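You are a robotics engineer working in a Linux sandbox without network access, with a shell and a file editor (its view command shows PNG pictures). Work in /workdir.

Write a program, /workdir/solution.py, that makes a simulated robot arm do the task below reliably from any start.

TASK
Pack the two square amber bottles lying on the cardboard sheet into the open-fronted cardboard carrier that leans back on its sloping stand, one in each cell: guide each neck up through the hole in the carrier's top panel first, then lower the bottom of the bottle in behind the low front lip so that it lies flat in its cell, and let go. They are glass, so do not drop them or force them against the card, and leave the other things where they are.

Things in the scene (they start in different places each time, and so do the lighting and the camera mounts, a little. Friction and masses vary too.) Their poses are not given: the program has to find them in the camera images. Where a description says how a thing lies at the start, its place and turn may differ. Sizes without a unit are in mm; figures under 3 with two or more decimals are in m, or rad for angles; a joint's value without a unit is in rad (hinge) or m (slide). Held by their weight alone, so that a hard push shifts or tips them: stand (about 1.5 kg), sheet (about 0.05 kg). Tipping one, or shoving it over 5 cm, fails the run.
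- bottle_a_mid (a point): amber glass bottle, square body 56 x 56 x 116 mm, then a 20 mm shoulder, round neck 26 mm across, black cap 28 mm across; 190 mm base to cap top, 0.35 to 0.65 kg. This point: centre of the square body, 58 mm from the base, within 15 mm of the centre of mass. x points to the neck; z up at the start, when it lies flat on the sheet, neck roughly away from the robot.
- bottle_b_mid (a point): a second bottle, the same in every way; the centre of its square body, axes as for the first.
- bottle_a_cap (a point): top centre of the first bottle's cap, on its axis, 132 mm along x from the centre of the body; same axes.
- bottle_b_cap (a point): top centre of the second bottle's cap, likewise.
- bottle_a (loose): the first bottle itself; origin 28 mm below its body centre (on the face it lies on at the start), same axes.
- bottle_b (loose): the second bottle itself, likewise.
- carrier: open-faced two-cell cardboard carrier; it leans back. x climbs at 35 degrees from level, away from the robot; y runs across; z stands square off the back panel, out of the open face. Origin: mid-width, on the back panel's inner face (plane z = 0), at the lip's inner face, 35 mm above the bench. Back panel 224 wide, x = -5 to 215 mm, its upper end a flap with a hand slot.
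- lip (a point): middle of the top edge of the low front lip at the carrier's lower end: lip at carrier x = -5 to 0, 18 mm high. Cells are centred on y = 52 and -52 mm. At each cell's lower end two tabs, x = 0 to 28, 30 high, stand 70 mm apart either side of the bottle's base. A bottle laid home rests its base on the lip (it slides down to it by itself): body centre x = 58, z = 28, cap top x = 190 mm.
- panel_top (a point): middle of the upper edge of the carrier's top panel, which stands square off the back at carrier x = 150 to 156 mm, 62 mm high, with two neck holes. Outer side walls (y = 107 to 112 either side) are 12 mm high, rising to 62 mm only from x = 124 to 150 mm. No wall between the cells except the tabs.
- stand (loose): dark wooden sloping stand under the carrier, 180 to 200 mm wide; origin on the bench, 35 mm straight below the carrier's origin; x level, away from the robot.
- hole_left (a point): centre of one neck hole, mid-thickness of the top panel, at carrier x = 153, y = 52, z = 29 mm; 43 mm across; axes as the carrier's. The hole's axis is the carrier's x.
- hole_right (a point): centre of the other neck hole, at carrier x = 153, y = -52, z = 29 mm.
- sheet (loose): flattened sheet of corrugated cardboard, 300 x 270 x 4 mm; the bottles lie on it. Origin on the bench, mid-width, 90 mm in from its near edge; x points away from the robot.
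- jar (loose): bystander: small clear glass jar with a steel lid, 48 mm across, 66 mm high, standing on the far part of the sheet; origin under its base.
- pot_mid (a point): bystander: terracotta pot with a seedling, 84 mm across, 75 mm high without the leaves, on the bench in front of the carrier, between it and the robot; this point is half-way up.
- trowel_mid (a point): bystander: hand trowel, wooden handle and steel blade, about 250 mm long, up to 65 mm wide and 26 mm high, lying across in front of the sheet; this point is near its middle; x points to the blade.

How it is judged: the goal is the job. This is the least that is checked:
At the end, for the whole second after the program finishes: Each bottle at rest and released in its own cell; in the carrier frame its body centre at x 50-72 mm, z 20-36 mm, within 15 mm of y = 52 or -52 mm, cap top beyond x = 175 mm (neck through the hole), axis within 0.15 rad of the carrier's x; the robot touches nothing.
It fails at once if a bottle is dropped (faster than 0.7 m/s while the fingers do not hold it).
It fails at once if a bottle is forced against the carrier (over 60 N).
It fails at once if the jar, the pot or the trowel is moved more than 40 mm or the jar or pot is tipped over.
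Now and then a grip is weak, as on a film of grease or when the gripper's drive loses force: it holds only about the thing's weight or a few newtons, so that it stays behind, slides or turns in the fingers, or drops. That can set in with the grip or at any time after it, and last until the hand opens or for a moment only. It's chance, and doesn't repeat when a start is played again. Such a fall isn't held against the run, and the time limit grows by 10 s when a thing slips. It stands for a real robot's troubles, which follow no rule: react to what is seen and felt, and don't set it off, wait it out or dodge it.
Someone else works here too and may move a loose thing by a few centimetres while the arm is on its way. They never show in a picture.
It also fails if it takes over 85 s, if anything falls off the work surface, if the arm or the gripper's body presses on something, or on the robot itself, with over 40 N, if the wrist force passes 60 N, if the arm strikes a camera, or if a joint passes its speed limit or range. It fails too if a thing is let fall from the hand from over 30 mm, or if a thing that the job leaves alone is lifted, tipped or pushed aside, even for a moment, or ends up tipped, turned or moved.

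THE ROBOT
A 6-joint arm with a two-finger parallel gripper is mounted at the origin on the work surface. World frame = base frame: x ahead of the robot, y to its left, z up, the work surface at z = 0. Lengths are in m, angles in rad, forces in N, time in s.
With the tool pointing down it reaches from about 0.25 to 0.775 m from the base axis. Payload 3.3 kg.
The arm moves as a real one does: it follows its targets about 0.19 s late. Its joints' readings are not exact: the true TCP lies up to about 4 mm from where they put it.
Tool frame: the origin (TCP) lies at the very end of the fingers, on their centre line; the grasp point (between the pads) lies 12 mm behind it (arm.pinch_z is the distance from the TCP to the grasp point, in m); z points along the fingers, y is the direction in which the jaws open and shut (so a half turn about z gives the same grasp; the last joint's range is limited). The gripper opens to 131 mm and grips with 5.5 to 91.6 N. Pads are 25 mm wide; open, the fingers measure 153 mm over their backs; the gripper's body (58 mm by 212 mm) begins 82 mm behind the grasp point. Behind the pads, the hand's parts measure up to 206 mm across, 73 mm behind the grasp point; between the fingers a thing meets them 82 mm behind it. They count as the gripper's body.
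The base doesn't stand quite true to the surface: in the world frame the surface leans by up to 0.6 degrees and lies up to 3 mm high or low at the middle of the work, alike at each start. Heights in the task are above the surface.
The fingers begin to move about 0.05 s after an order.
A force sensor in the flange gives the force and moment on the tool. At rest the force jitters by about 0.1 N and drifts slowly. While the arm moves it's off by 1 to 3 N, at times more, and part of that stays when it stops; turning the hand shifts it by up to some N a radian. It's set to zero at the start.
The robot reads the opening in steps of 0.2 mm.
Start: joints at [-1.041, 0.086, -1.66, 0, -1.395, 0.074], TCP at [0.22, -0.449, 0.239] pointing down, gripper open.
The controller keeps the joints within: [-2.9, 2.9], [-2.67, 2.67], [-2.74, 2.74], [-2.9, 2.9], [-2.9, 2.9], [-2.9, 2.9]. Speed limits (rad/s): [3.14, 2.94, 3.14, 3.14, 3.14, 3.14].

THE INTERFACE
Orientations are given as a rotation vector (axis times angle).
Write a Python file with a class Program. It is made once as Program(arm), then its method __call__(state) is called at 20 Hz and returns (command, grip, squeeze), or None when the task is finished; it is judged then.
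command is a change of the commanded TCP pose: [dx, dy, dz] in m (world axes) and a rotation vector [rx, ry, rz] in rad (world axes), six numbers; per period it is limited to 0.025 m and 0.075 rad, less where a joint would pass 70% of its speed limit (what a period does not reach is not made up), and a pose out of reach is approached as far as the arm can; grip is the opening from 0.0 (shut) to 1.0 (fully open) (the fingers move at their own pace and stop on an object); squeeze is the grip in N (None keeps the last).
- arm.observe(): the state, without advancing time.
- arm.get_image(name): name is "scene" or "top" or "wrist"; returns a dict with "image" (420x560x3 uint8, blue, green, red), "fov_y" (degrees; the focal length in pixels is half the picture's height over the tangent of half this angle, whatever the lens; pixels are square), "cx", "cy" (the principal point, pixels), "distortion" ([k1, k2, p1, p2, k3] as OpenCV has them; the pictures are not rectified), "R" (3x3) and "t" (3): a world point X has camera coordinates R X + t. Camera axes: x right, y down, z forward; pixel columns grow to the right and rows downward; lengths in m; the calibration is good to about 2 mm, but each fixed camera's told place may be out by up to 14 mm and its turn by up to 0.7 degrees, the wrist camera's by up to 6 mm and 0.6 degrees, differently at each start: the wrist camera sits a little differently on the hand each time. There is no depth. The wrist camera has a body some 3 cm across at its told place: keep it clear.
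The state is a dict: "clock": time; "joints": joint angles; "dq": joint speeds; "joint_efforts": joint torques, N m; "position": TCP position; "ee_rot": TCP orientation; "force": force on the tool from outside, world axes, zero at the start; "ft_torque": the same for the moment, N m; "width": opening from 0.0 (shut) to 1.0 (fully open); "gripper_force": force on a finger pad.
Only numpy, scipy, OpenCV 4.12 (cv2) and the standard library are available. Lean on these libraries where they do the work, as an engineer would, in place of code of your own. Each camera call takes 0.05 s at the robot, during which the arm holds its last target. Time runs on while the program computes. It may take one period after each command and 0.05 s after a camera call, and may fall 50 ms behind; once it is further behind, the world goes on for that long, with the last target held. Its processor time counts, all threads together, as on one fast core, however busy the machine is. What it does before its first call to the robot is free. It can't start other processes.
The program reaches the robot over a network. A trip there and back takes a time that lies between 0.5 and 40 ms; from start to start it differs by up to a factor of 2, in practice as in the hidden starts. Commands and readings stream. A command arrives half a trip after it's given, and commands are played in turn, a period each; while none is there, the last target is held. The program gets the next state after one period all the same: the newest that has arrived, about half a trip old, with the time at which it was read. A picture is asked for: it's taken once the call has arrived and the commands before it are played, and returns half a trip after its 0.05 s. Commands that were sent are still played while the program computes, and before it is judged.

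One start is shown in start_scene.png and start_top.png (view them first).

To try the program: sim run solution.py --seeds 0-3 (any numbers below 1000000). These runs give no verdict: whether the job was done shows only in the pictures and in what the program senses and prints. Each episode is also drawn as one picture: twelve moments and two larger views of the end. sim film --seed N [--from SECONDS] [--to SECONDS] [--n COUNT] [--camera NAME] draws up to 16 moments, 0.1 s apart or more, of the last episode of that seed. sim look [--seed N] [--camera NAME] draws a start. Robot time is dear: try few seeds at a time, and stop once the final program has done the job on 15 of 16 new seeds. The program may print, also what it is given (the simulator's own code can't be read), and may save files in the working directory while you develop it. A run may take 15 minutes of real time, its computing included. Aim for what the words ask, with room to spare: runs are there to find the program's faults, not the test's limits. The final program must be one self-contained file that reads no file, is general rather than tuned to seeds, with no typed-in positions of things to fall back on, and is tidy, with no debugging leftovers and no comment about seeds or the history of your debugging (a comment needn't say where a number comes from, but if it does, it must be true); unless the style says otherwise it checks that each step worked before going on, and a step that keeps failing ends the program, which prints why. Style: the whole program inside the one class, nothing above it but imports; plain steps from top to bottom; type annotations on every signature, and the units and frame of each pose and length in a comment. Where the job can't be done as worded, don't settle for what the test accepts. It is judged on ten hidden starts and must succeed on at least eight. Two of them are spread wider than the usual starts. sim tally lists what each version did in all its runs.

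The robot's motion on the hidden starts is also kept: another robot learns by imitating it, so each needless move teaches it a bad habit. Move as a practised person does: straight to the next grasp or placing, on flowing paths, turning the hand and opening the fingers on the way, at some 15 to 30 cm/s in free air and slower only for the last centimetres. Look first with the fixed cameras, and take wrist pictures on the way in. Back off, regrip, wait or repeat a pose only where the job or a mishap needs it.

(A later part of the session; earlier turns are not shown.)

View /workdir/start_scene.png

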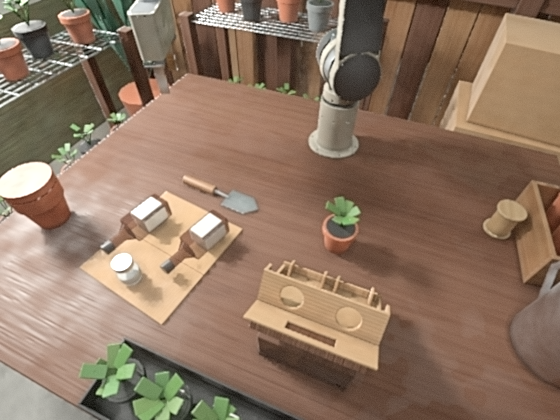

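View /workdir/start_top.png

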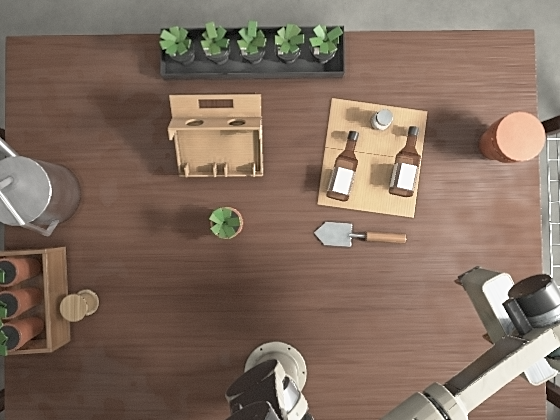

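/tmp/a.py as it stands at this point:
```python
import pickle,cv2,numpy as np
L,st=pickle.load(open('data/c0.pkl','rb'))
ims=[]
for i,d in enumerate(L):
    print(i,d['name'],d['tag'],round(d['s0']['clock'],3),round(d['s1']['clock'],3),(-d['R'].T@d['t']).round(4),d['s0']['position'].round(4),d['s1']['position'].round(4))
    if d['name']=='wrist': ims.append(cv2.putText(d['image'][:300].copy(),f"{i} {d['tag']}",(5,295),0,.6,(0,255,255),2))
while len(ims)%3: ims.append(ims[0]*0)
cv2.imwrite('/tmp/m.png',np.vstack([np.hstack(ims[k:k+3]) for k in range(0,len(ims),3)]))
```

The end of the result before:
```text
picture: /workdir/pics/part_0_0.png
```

```bash
cd /workdir; sim run collect.py --seeds 1; python3 /tmp/a.py
```

View /tmp/m.png

```text
seed 1: ran (18.27 s, 0.05 s of it while the program computed)
  peaks (forces smoothed over 0.04 s; joint_speed as a share of its limit): {'wrist_N': 6.79, 'joint_speed': 0.23}
  printed:
    [0.54755035 0.08901829 0.032     ] -0.21417284679459836 [ 0.55322944 -0.14281129  0.03512315] 0.1809743312761336
seed 1 drawn, picture: /workdir/pics/film_4_1.png
1 run
0 top start 0.0 0.058 [0.4109 0.0143 1.2538] [ 0.22   -0.4487  0.2381] [ 0.22   -0.4487  0.2381]
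1 scene start 0.058 0.117 [0.8982 0.1646 0.6663] [ 0.22   -0.4487  0.2381] [ 0.22   -0.4487  0.2381]
2 wrist start 0.117 0.175 [ 0.2504 -0.5084  0.4205] [ 0.22   -0.4487  0.2381] [ 0.22   -0.4487  0.2381]
3 wrist toB_mv 0.775 0.842 [ 0.2719 -0.4765  0.4183] [ 0.2378 -0.4195  0.236 ] [ 0.2435 -0.4105  0.2353]
4 wrist toB_mv 1.442 1.508 [ 0.3528 -0.3546  0.4089] [ 0.3079 -0.3061  0.2265] [ 0.3177 -0.2901  0.2252]
5 wrist toB_mv 2.108 2.175 [ 0.4566 -0.1852  0.3957] [ 0.4003 -0.1501  0.2133] [ 0.4108 -0.1327  0.2117]
6 wrist toB_mv 2.775 2.833 [ 0.5523 -0.0254  0.3836] [ 0.4887 -0.0043  0.2011] [0.4958 0.0075 0.2001]
7 wrist toB_mv 3.433 3.492 [0.609  0.0678 0.3755] [0.5441 0.0815 0.1928] [0.5456 0.0845 0.1925]
8 wrist B160 4.092 4.15 [0.6129 0.0756 0.3751] [0.5476 0.0887 0.1925] [0.5476 0.0887 0.1925]
9 wrist dB_mv 4.55 4.617 [0.6138 0.0759 0.358 ] [0.5491 0.0891 0.1764] [0.5483 0.089  0.1663]
10 wrist dB_mv 5.017 5.083 [0.6129 0.0757 0.2975] [0.5473 0.0888 0.116 ] [0.547  0.0887 0.1095]
11 wrist B70 5.683 5.75 [0.613  0.0757 0.2853] [0.5478 0.0888 0.1027] [0.5477 0.0888 0.1025]
12 wrist B0 7.35 7.408 [0.613  0.0757 0.2053] [0.5478 0.0888 0.0227] [0.5478 0.0887 0.0226]
13 wrist closed 8.408 8.467 [0.613  0.0757 0.205 ] [0.5477 0.0887 0.0224] [0.5477 0.0887 0.0224]
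14 wrist lifted 10.267 10.325 [0.6129 0.0757 0.3746] [0.5475 0.0888 0.1921] [0.5475 0.0889 0.1922]
15 top lifted 10.325 10.392 [0.4109 0.0143 1.2538] [0.5475 0.0889 0.1922] [0.5475 0.0888 0.1922]
16 scene lifted 10.392 10.45 [0.8982 0.1646 0.6663] [0.5475 0.0888 0.1922] [0.5476 0.0889 0.1923]
17 wrist toC_mv 10.95 11.017 [0.6034 0.0652 0.378 ] [0.5431 0.0774 0.1937] [0.5414 0.0712 0.1938]
18 wrist toC_mv 11.517 11.575 [0.566  0.0128 0.3871] [0.5263 0.0185 0.1969] [0.5238 0.0102 0.1975]
19 wrist toC_mv 12.075 12.133 [ 0.5176 -0.0519  0.3948] [ 0.5041 -0.0506  0.2009] [ 0.5018 -0.0578  0.2013]
20 wrist toC_mv 12.633 12.692 [ 0.4847 -0.0973  0.3978] [ 0.489  -0.0975  0.2034] [ 0.4883 -0.0999  0.2036]
21 wrist C170 13.292 13.358 [ 0.4816 -0.1021  0.3978] [ 0.4883 -0.102   0.2036] [ 0.4883 -0.102   0.2036]
22 top C170 13.358 13.417 [0.4109 0.0143 1.2538] [ 0.4883 -0.102   0.2036] [ 0.4883 -0.102   0.2036]
23 scene C170 13.417 13.475 [0.8982 0.1646 0.6663] [ 0.4883 -0.102   0.2036] [ 0.4883 -0.102   0.2036]
24 wrist C120 15.075 15.142 [ 0.4816 -0.1022  0.3369] [ 0.4884 -0.1021  0.1426] [ 0.4884 -0.1021  0.1426]
25 wrist C65 16.742 16.8 [ 0.5005 -0.0987  0.2832] [ 0.5074 -0.0986  0.089 ] [ 0.5073 -0.0986  0.089 ]
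26 top C65 16.8 16.858 [0.4109 0.0143 1.2538] [ 0.5073 -0.0986  0.089 ] [ 0.5073 -0.0986  0.0889]
27 scene C65 16.858 16.925 [0.8982 0.1646 0.6663] [ 0.5073 -0.0986  0.0889] [ 0.5073 -0.0986  0.0889]
```

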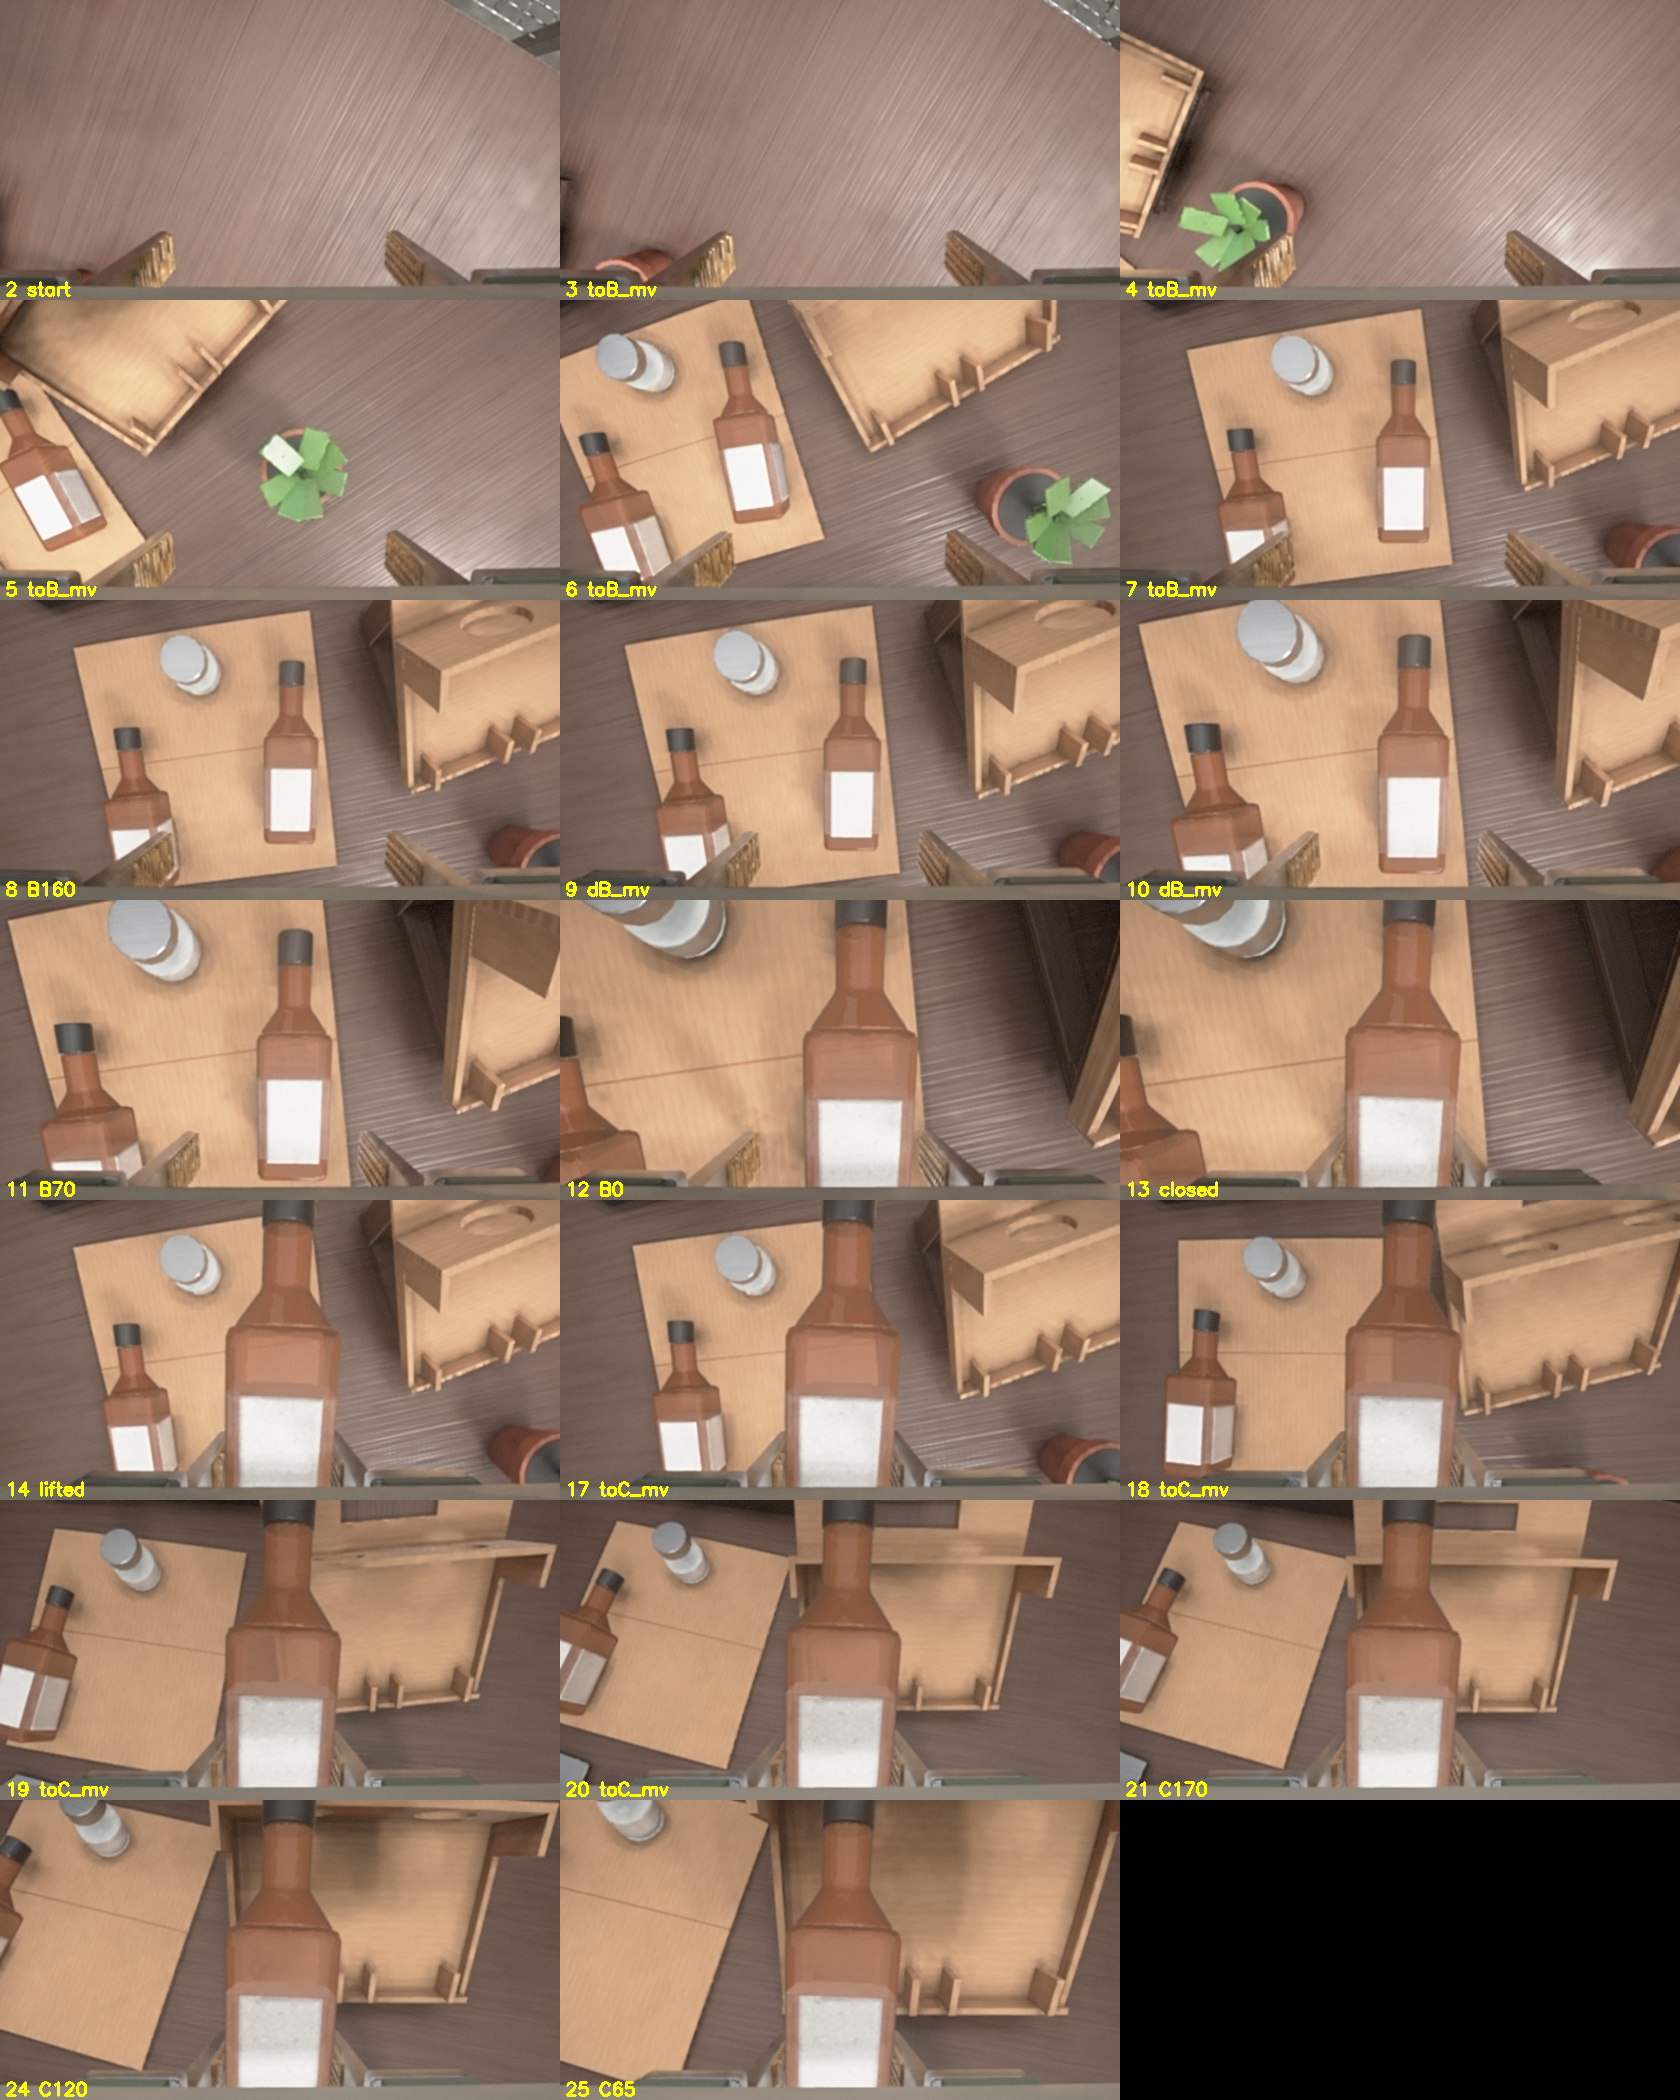

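```bash
cd /workdir; cat > /tmp/a.py <<'E'
import pickle,cv2,numpy as np
from scipy.spatial.transform import Rotation as Rot
L,st=pickle.load(open('data/c0.pkl','rb'))
z=lambda i,x0,x1:cv2.resize(L[i]['image'][:290,x0:x1],None,fx=3,fy=3,interpolation=cv2.INTER_CUBIC)
cv2.imwrite('/tmp/m.png',np.vstack([np.hstack([z(11,200,400),z(14,180,560)]),np.hstack([z(21,200,520),z(18,300,560)])]))
np.set_printoptions(suppress=True,linewidth=200,precision=3)
for s in st[::4]: print(round(s['clock'],2),((s['cp']-s['position'])*1000).round(1),np.degrees((Rot.from_rotvec(s['cr'])*Rot.from_rotvec(s['ee_rot']).inv()).as_rotvec()).round(2),s['force'].round(1),s['ft_torque'],round(s['width']*131,1),round(s['gripper_force'],1),s['joints'].round(2))
E
python3 /tmp/a.py
```

View /tmp/m.png

```text
0.0 [0. 0. 0.] [ 0. -0. -0.] [0. 0. 0.] [0.011 0.008 0.004] 131.0 0.0 [-1.04  0.09 -1.66  0.   -1.4   0.07]
0.38 [ 4.1  6.8 -0.6] [-0.   -0.    0.65] [-0.7 -0.3 -0.3] [-0.005  0.035 -0.004] 131.0 0.0 [-1.04  0.09 -1.66  0.   -1.4   0.07]
0.57 [11.1 17.2 -1.3] [-0.13 -0.09  1.71] [0.7 0.6 0.9] [-0.032  0.021  0.009] 131.0 0.0 [-1.02  0.07 -1.68  0.   -1.4   0.08]
0.78 [16.2 26.7 -2.7] [-0.01 -0.01  2.58] [ 0.2  0.8 -1.7] [-0.029  0.014  0.005] 131.0 0.0 [-0.98  0.04 -1.71  0.   -1.39  0.09]
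1.04 [19.1 32.6 -3.5] [0.06 0.04 3.1 ] [-0.3 -1.1  1.6] [-0.062  0.033  0.017] 131.0 0.0 [-0.9  -0.   -1.76  0.   -1.38  0.11]
1.24 [24.5 41.5 -4. ] [0.03 0.02 3.99] [ 0.4  0.5 -0.8] [-0.013  0.017  0.016] 131.0 0.0 [-0.81 -0.04 -1.81  0.   -1.37  0.14]
1.44 [27.4 46.7 -4.7] [0.04 0.04 4.47] [ 3.6  1.4 -1.5] [-0.01   0.012  0.001] 131.0 0.0 [-0.7  -0.08 -1.85  0.   -1.37  0.18]
1.71 [26.7 45.2 -4.7] [0.05 0.07 4.32] [-0.2 -0.1 -0.7] [-0.045  0.04   0.022] 131.0 0.0 [-0.55 -0.1  -1.88  0.   -1.36  0.24]
1.91 [29.6 50.6 -5.9] [0.08 0.18 4.82] [2.2 2.4 1.4] [-0.014  0.006  0.025] 131.0 0.0 [-0.42 -0.1  -1.89  0.   -1.35  0.29]
2.11 [32.  49.8 -5.1] [0.03 0.1  4.76] [ 1.   2.8 -0.2] [0.012 0.011 0.048] 131.0 0.0 [-0.27 -0.09 -1.89  0.   -1.34  0.34]
2.38 [28.3 42.6 -4.4] [0.01 0.06 4.05] [1.6 3.2 1.3] [-0.03   0.036  0.064] 131.0 0.0 [-0.13 -0.04 -1.85  0.   -1.33  0.39]
2.58 [28.1 43.  -4.8] [-0.    0.09  4.04] [ 2.1  5.1 -0.7] [ 0.029 -0.013  0.069] 131.0 0.0 [-0.02  0.01 -1.81  0.   -1.32  0.42]
2.77 [24.8 37.4 -4.4] [-0.01  0.06  3.48] [1.2 3.8 1.6] [ 0.039 -0.022  0.074] 131.0 0.0 [ 0.07  0.08 -1.75  0.   -1.31  0.44]
3.03 [17.4 26.3 -3.3] [-0.02  0.07  2.45] [ 2.9  3.4 -0.4] [0.004 0.014 0.086] 131.0 0.0 [ 0.14  0.15 -1.68  0.   -1.31  0.44]
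3.23 [10.8 19.1 -2.4] [-0.04  0.18  1.82] [ 3.2  4.6 -1.6] [ 0.041 -0.02   0.086] 131.0 0.0 [ 0.19  0.2  -1.63  0.   -1.31  0.44]
3.43 [ 3.4  7.5 -0.8] [-0.06  0.21  0.81] [3.1 4.7 0.5] [ 0.048 -0.029  0.093] 131.0 0.0 [ 0.22  0.23 -1.59  0.   -1.31  0.44]
3.69 [ 0.2  0.8 -0.5] [-0.03  0.09  0.11] [ 2.2  4.3 -0.8] [ 0.027 -0.001  0.088] 131.0 0.0 [ 0.23  0.25 -1.58  0.   -1.32  0.44]
3.89 [-0.   0.4 -0.6] [-0.02  0.08  0.05] [ 2.2  4.8 -0.8] [ 0.039 -0.002  0.093] 131.0 0.0 [ 0.23  0.25 -1.58 -0.   -1.32  0.44]
4.09 [-0.1  0.3 -0.5] [0.01 0.06 0.02] [ 2.   5.2 -0.9] [0.037 0.011 0.079] 131.0 0.0 [ 0.23  0.25 -1.58 -0.   -1.32  0.44]
4.35 [ -0.    0.3 -14. ] [0.02 0.   0.  ] [ 1.5  5.2 -0.2] [0.048 0.006 0.089] 107.5 0.0 [ 0.23  0.25 -1.58 -0.   -1.32  0.44]
4.55 [ -1.5  -0.1 -29.4] [-0.02  0.21 -0.  ] [4.1 5.3 1.9] [ 0.029 -0.019  0.106] 98.5 0.0 [ 0.23  0.26 -1.6  -0.   -1.28  0.44]
4.82 [ -0.2   0.2 -26.1] [ 0.02  0.02 -0.  ] [2.5 4.5 0.6] [ 0.022 -0.02   0.092] 98.3 0.0 [ 0.23  0.29 -1.64 -0.   -1.22  0.44]
5.02 [  0.2   0.3 -14. ] [ 0.03 -0.03 -0.  ] [2.5 4.  1.1] [ 0.011 -0.037  0.108] 98.3 0.0 [ 0.23  0.31 -1.67 -0.   -1.16  0.44]
5.28 [-0.1  0.2 -1.5] [ 0.02  0.03 -0.  ] [2.3 5.1 0.1] [ 0.028 -0.018  0.101] 98.3 0.0 [ 0.23  0.32 -1.68 -0.   -1.14  0.44]
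5.48 [-0.4  0.1 -1.2] [-0.    0.11 -0.  ] [2.1 5.  0.7] [ 0.015 -0.022  0.085] 98.3 0.0 [ 0.23  0.32 -1.68 -0.   -1.13  0.44]
5.68 [-0.2  0.2 -0.7] [ 0.01  0.07 -0.  ] [1.9 4.8 0.6] [ 0.029 -0.011  0.099] 98.3 0.0 [ 0.23  0.33 -1.68 -0.   -1.13  0.44]
5.95 [-0.3  0.1 -7.9] [ 0.    0.09 -0.  ] [1.3 4.9 0.8] [ 0.023 -0.019  0.094] 98.3 0.0 [ 0.23  0.33 -1.68 -0.   -1.13  0.44]
6.15 [ -0.4   0.1 -17.9] [-0.    0.11 -0.01] [2.3 5.  0.6] [0.009 0.012 0.083] 98.3 0.0 [ 0.23  0.34 -1.69 -0.   -1.11  0.44]
6.35 [ -0.1   0.2 -21.6] [ 0.01  0.04 -0.01] [ 1.3  4.1 -0.3] [0.024 0.009 0.074] 98.3 0.0 [ 0.23  0.36 -1.71 -0.   -1.07  0.44]
6.55 [  0.1   0.2 -18.6] [ 0.02 -0.   -0.01] [2.5 6.2 0.7] [0.02  0.007 0.101] 98.3 0.0 [ 0.23  0.39 -1.72 -0.   -1.03  0.44]
6.75 [ 0.3  0.3 -8.6] [ 0.03 -0.02 -0.01] [2.7 4.3 0.1] [ 0.015 -0.014  0.076] 98.3 0.0 [ 0.23  0.42 -1.73 -0.   -0.99  0.44]
6.95 [ 0.1  0.2 -1.5] [ 0.02  0.01 -0.01] [2.4 5.  0.2] [ 0.017 -0.016  0.098] 98.3 0.0 [ 0.23  0.43 -1.74 -0.   -0.98  0.44]
7.15 [-0.4  0.2 -1.1] [ 0.01  0.1  -0.02] [2.8 4.5 0.6] [ 0.004 -0.018  0.088] 98.3 0.0 [ 0.23  0.43 -1.74 -0.   -0.97  0.44]
7.35 [-0.2  0.3 -0.7] [ 0.02  0.08 -0.02] [2.2 4.  0.5] [ 0.013 -0.009  0.089] 98.3 0.0 [ 0.23  0.43 -1.74 -0.   -0.97  0.44]
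7.61 [-0.1  0.4 -0.5] [ 0.03  0.05 -0.01] [-2.2 -0.4  0.6] [-0.595  0.449  0.058] 74.8 0.6 [ 0.23  0.43 -1.74 -0.   -0.97  0.44]
7.81 [-0.1  0.3 -0.4] [ 0.04  0.06 -0.04] [2.6 4.2 0.7] [-0.122 -0.005  0.099] 56.2 59.1 [ 0.23  0.43 -1.74 -0.   -0.97  0.44]
8.01 [-0.1  0.3 -0.4] [ 0.04  0.06 -0.04] [2.4 4.2 0.8] [-0.137  0.013  0.099] 56.2 59.1 [ 0.23  0.43 -1.74 -0.   -0.97  0.44]
8.21 [-0.1  0.3 -0.4] [ 0.04  0.06 -0.04] [2.4 4.2 0.8] [-0.131  0.008  0.113] 56.2 59.1 [ 0.23  0.43 -1.74 -0.   -0.97  0.44]
8.41 [-0.2  0.3 -0.4] [ 0.04  0.07 -0.04] [2.4 4.2 0.8] [-0.137  0.002  0.102] 56.2 59.1 [ 0.23  0.43 -1.74 -0.   -0.97  0.44]
8.67 [-0.1  0.3 12.2] [ 0.04  0.06 -0.04] [2.3 4.3 0.9] [-0.119  0.015  0.094] 56.2 59.1 [ 0.23  0.43 -1.74 -0.   -0.97  0.44]
8.87 [ 4.7  1.4 33. ] [ 0.19 -0.6  -0.02] [ 0.6  3.7 -6.9] [0.029 0.249 0.076] 56.2 59.1 [ 0.23  0.41 -1.74 -0.   -1.01  0.44]
9.07 [ 0.5  0.5 38. ] [ 0.06 -0.04 -0.02] [ 2.9  4.1 -5.5] [0.059 0.096 0.087] 56.2 59.1 [ 0.23  0.36 -1.71 -0.   -1.07  0.44]
9.27 [ 0.3  0.4 38.9] [ 0.06 -0.01 -0.02] [ 2.   5.1 -6.5] [0.071 0.16  0.08 ] 56.2 59.1 [ 0.23  0.32 -1.68 -0.   -1.15  0.44]
9.47 [-0.1  0.3 30.6] [ 0.04  0.06 -0.01] [ 2.   5.1 -5.5] [0.066 0.155 0.088] 56.2 59.1 [ 0.23  0.28 -1.63 -0.   -1.23  0.44]
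9.67 [-0.4  0.3 13.4] [ 0.03  0.12 -0.01] [ 3.1  4.1 -4.4] [0.047 0.14  0.096] 56.2 59.1 [ 0.23  0.26 -1.6  -0.   -1.29  0.44]
9.87 [-0.2  0.2  1.9] [ 0.02  0.08 -0.  ] [ 2.2  4.1 -5.1] [0.063 0.147 0.078] 56.2 59.1 [ 0.23  0.25 -1.58 -0.   -1.31  0.44]
10.07 [0.3 0.2 0.7] [ 0.03 -0.03  0.  ] [ 2.2  4.3 -5.8] [0.05  0.141 0.088] 56.2 59.1 [ 0.23  0.25 -1.58 -0.   -1.32  0.44]
10.27 [ 0.1  0.2 -0.1] [0.02 0.02 0.  ] [ 2.7  4.  -5.5] [0.06  0.143 0.087] 56.2 59.1 [ 0.23  0.25 -1.58 -0.   -1.32  0.44]
10.65 [-1.8 -5.2 -0.8] [-0.02 -0.5   0.52] [ 2.6  4.3 -6. ] [0.051 0.154 0.085] 56.2 59.1 [ 0.23  0.25 -1.58 -0.   -1.32  0.44]
10.85 [ -4.3 -15.7  -1.2] [-0.21 -1.41  1.27] [ 2.2  6.9 -4.3] [0.158 0.145 0.104] 56.2 59.1 [ 0.22  0.23 -1.6  -0.   -1.3   0.42]
11.12 [ -4.1 -15.4  -0.2] [-0.07 -1.76  1.8 ] [ 2.1  4.9 -4.7] [0.043 0.329 0.09 ] 56.2 59.1 [ 0.19  0.17 -1.66 -0.01 -1.26  0.35]
11.32 [ -7.5 -23.4   0.8] [-0.11 -2.66  2.64] [ 2.3  8.5 -4. ] [0.06  0.324 0.114] 56.2 59.1 [ 0.16  0.12 -1.72 -0.01 -1.21  0.29]
11.52 [ -8.4 -24.9   0.6] [ 0.09 -2.99  2.93] [ 2.2  4.5 -4.6] [-0.006  0.453  0.084] 56.2 59.1 [ 0.11  0.06 -1.79 -0.01 -1.15  0.19]
11.78 [ -7.7 -22.8   0.2] [ 0.13 -2.75  2.69] [ 1.4  6.1 -4.2] [0.024 0.571 0.094] 56.2 59.1 [ 0.04 -0.02 -1.87  0.01 -1.09  0.05]
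11.97 [ -7.3 -23.    0.6] [ 0.12 -2.85  2.68] [ 1.5  3.8 -2.9] [-0.058  0.711  0.103] 56.2 59.1 [-0.02 -0.08 -1.93  0.04 -1.04 -0.08]
12.23 [ -4.  -14.2  -0. ] [ 0.15 -1.89  1.85] [-0.4  7.4 -2.8] [-0.144  0.856  0.119] 56.2 59.1 [-0.11 -0.14 -1.99  0.09 -0.99 -0.26]
12.43 [ -3.5 -12.3   0.1] [ 0.18 -1.63  1.5 ] [ 0.   5.1 -2.4] [-0.165  0.894  0.094] 56.2 59.1 [-0.17 -0.16 -2.01  0.13 -0.97 -0.37]
12.63 [-0.8 -4.3 -0.4] [ 0.2  -0.74  0.68] [-0.2  6.4 -2.2] [-0.22   0.981  0.102] 56.2 59.1 [-0.22 -0.18 -2.03  0.17 -0.96 -0.46]
12.89 [ 0.1  0.3 -0.6] [ 0.09 -0.04  0.06] [ 0.4  6.5 -3.6] [-0.186  0.985  0.11 ] 56.2 59.1 [-0.24 -0.19 -2.03  0.19 -0.95 -0.5 ]
13.09 [-0.1  0.1 -0.5] [ 0.04  0.04 -0.04] [ 0.4  6.7 -3.4] [-0.188  0.994  0.122] 56.2 59.1 [-0.24 -0.19 -2.03  0.19 -0.95 -0.51]
13.29 [-0.1  0.1 -0.5] [ 0.01  0.05 -0.03] [ 0.1  6.5 -3.2] [-0.184  0.977  0.112] 56.2 59.1 [-0.24 -0.19 -2.03  0.19 -0.95 -0.51]
13.68 [-0.3  0.3 -6.5] [ 0.02  0.12 -0.01] [ 0.4  6.3 -2.8] [-0.181  0.984  0.108] 56.2 59.1 [-0.24 -0.19 -2.03  0.19 -0.95 -0.51]
13.88 [ -0.8   0.4 -16.1] [ 0.07  0.35 -0.01] [ 0.7  6.4 -2.5] [-0.193  0.949  0.128] 56.2 59.1 [-0.24 -0.18 -2.04  0.19 -0.93 -0.51]
14.07 [ -0.2   0.2 -17.3] [ 0.01  0.12 -0.  ] [ 0.3  6.5 -2.8] [-0.176  0.972  0.112] 56.2 59.1 [-0.24 -0.17 -2.07  0.2  -0.9  -0.52]
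14.28 [  0.    0.2 -14.4] [-0.02  0.03 -0.  ] [-0.8  6.1 -2.3] [-0.187  0.989  0.116] 56.2 59.1 [-0.24 -0.15 -2.09  0.21 -0.86 -0.53]
14.47 [ 0.1  0.1 -6.7] [-0.03 -0.    0.  ] [-0.5  7.1 -3.9] [-0.187  1.003  0.108] 56.2 59.1 [-0.24 -0.13 -2.1   0.21 -0.82 -0.54]
14.68 [ 0.   0.2 -1.3] [-0.02  0.02  0.  ] [ 0.5  6.7 -3.4] [-0.196  0.997  0.115] 56.2 59.1 [-0.24 -0.12 -2.11  0.21 -0.81 -0.54]
14.88 [-0.3  0.3 -1. ] [ 0.    0.09 -0.  ] [ 0.4  6.6 -2.9] [-0.208  0.982  0.123] 56.2 59.1 [-0.24 -0.12 -2.11  0.21 -0.81 -0.54]
15.07 [-0.2  0.2 -0.6] [-0.    0.07 -0.  ] [ 0.2  6.4 -2.9] [-0.203  0.979  0.109] 56.2 59.1 [-0.24 -0.12 -2.11  0.21 -0.81 -0.54]
15.34 [ 1.5  0.7 -5.6] [0.   0.09 0.01] [ 0.   5.9 -3.1] [-0.183  0.981  0.104] 56.2 59.1 [-0.24 -0.12 -2.11  0.21 -0.81 -0.54]
15.54 [  4.    2.4 -12.3] [0.01 0.11 0.16] [-0.4  6.4 -3.1] [-0.17   0.977  0.117] 56.2 59.1 [-0.24 -0.11 -2.12  0.22 -0.79 -0.55]
15.74 [  5.3   2.7 -14.6] [-0.01  0.04  0.18] [-0.6  7.5 -3.7] [-0.184  0.987  0.114] 56.2 59.1 [-0.24 -0.08 -2.12  0.22 -0.76 -0.55]
15.94 [  4.5   1.4 -12.5] [-0.03  0.01  0.05] [ 1.   5.5 -2.9] [-0.187  0.974  0.103] 56.2 59.1 [-0.23 -0.04 -2.12  0.23 -0.72 -0.56]
16.14 [ 2.2  0.6 -5.8] [-0.03 -0.01  0.01] [-0.3  5.6 -3.9] [-0.185  0.964  0.095] 56.2 59.1 [-0.22 -0.01 -2.12  0.24 -0.69 -0.56]
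16.34 [ 0.4  0.2 -1.1] [-0.02  0.01 -0.  ] [-0.   6.3 -3.2] [-0.187  0.971  0.11 ] 56.2 59.1 [-0.22  0.   -2.12  0.24 -0.68 -0.56]
16.54 [-0.2  0.3 -0.9] [ 0.    0.09 -0.  ] [-0.4  6.1 -2.9] [-0.183  0.969  0.109] 56.2 59.1 [-0.22  0.   -2.12  0.24 -0.67 -0.56]
16.74 [-0.2  0.3 -0.7] [-0.    0.07  0.  ] [-0.4  6.3 -2.6] [-0.187  0.975  0.1  ] 56.2 59.1 [-0.22  0.   -2.12  0.24 -0.67 -0.56]
```

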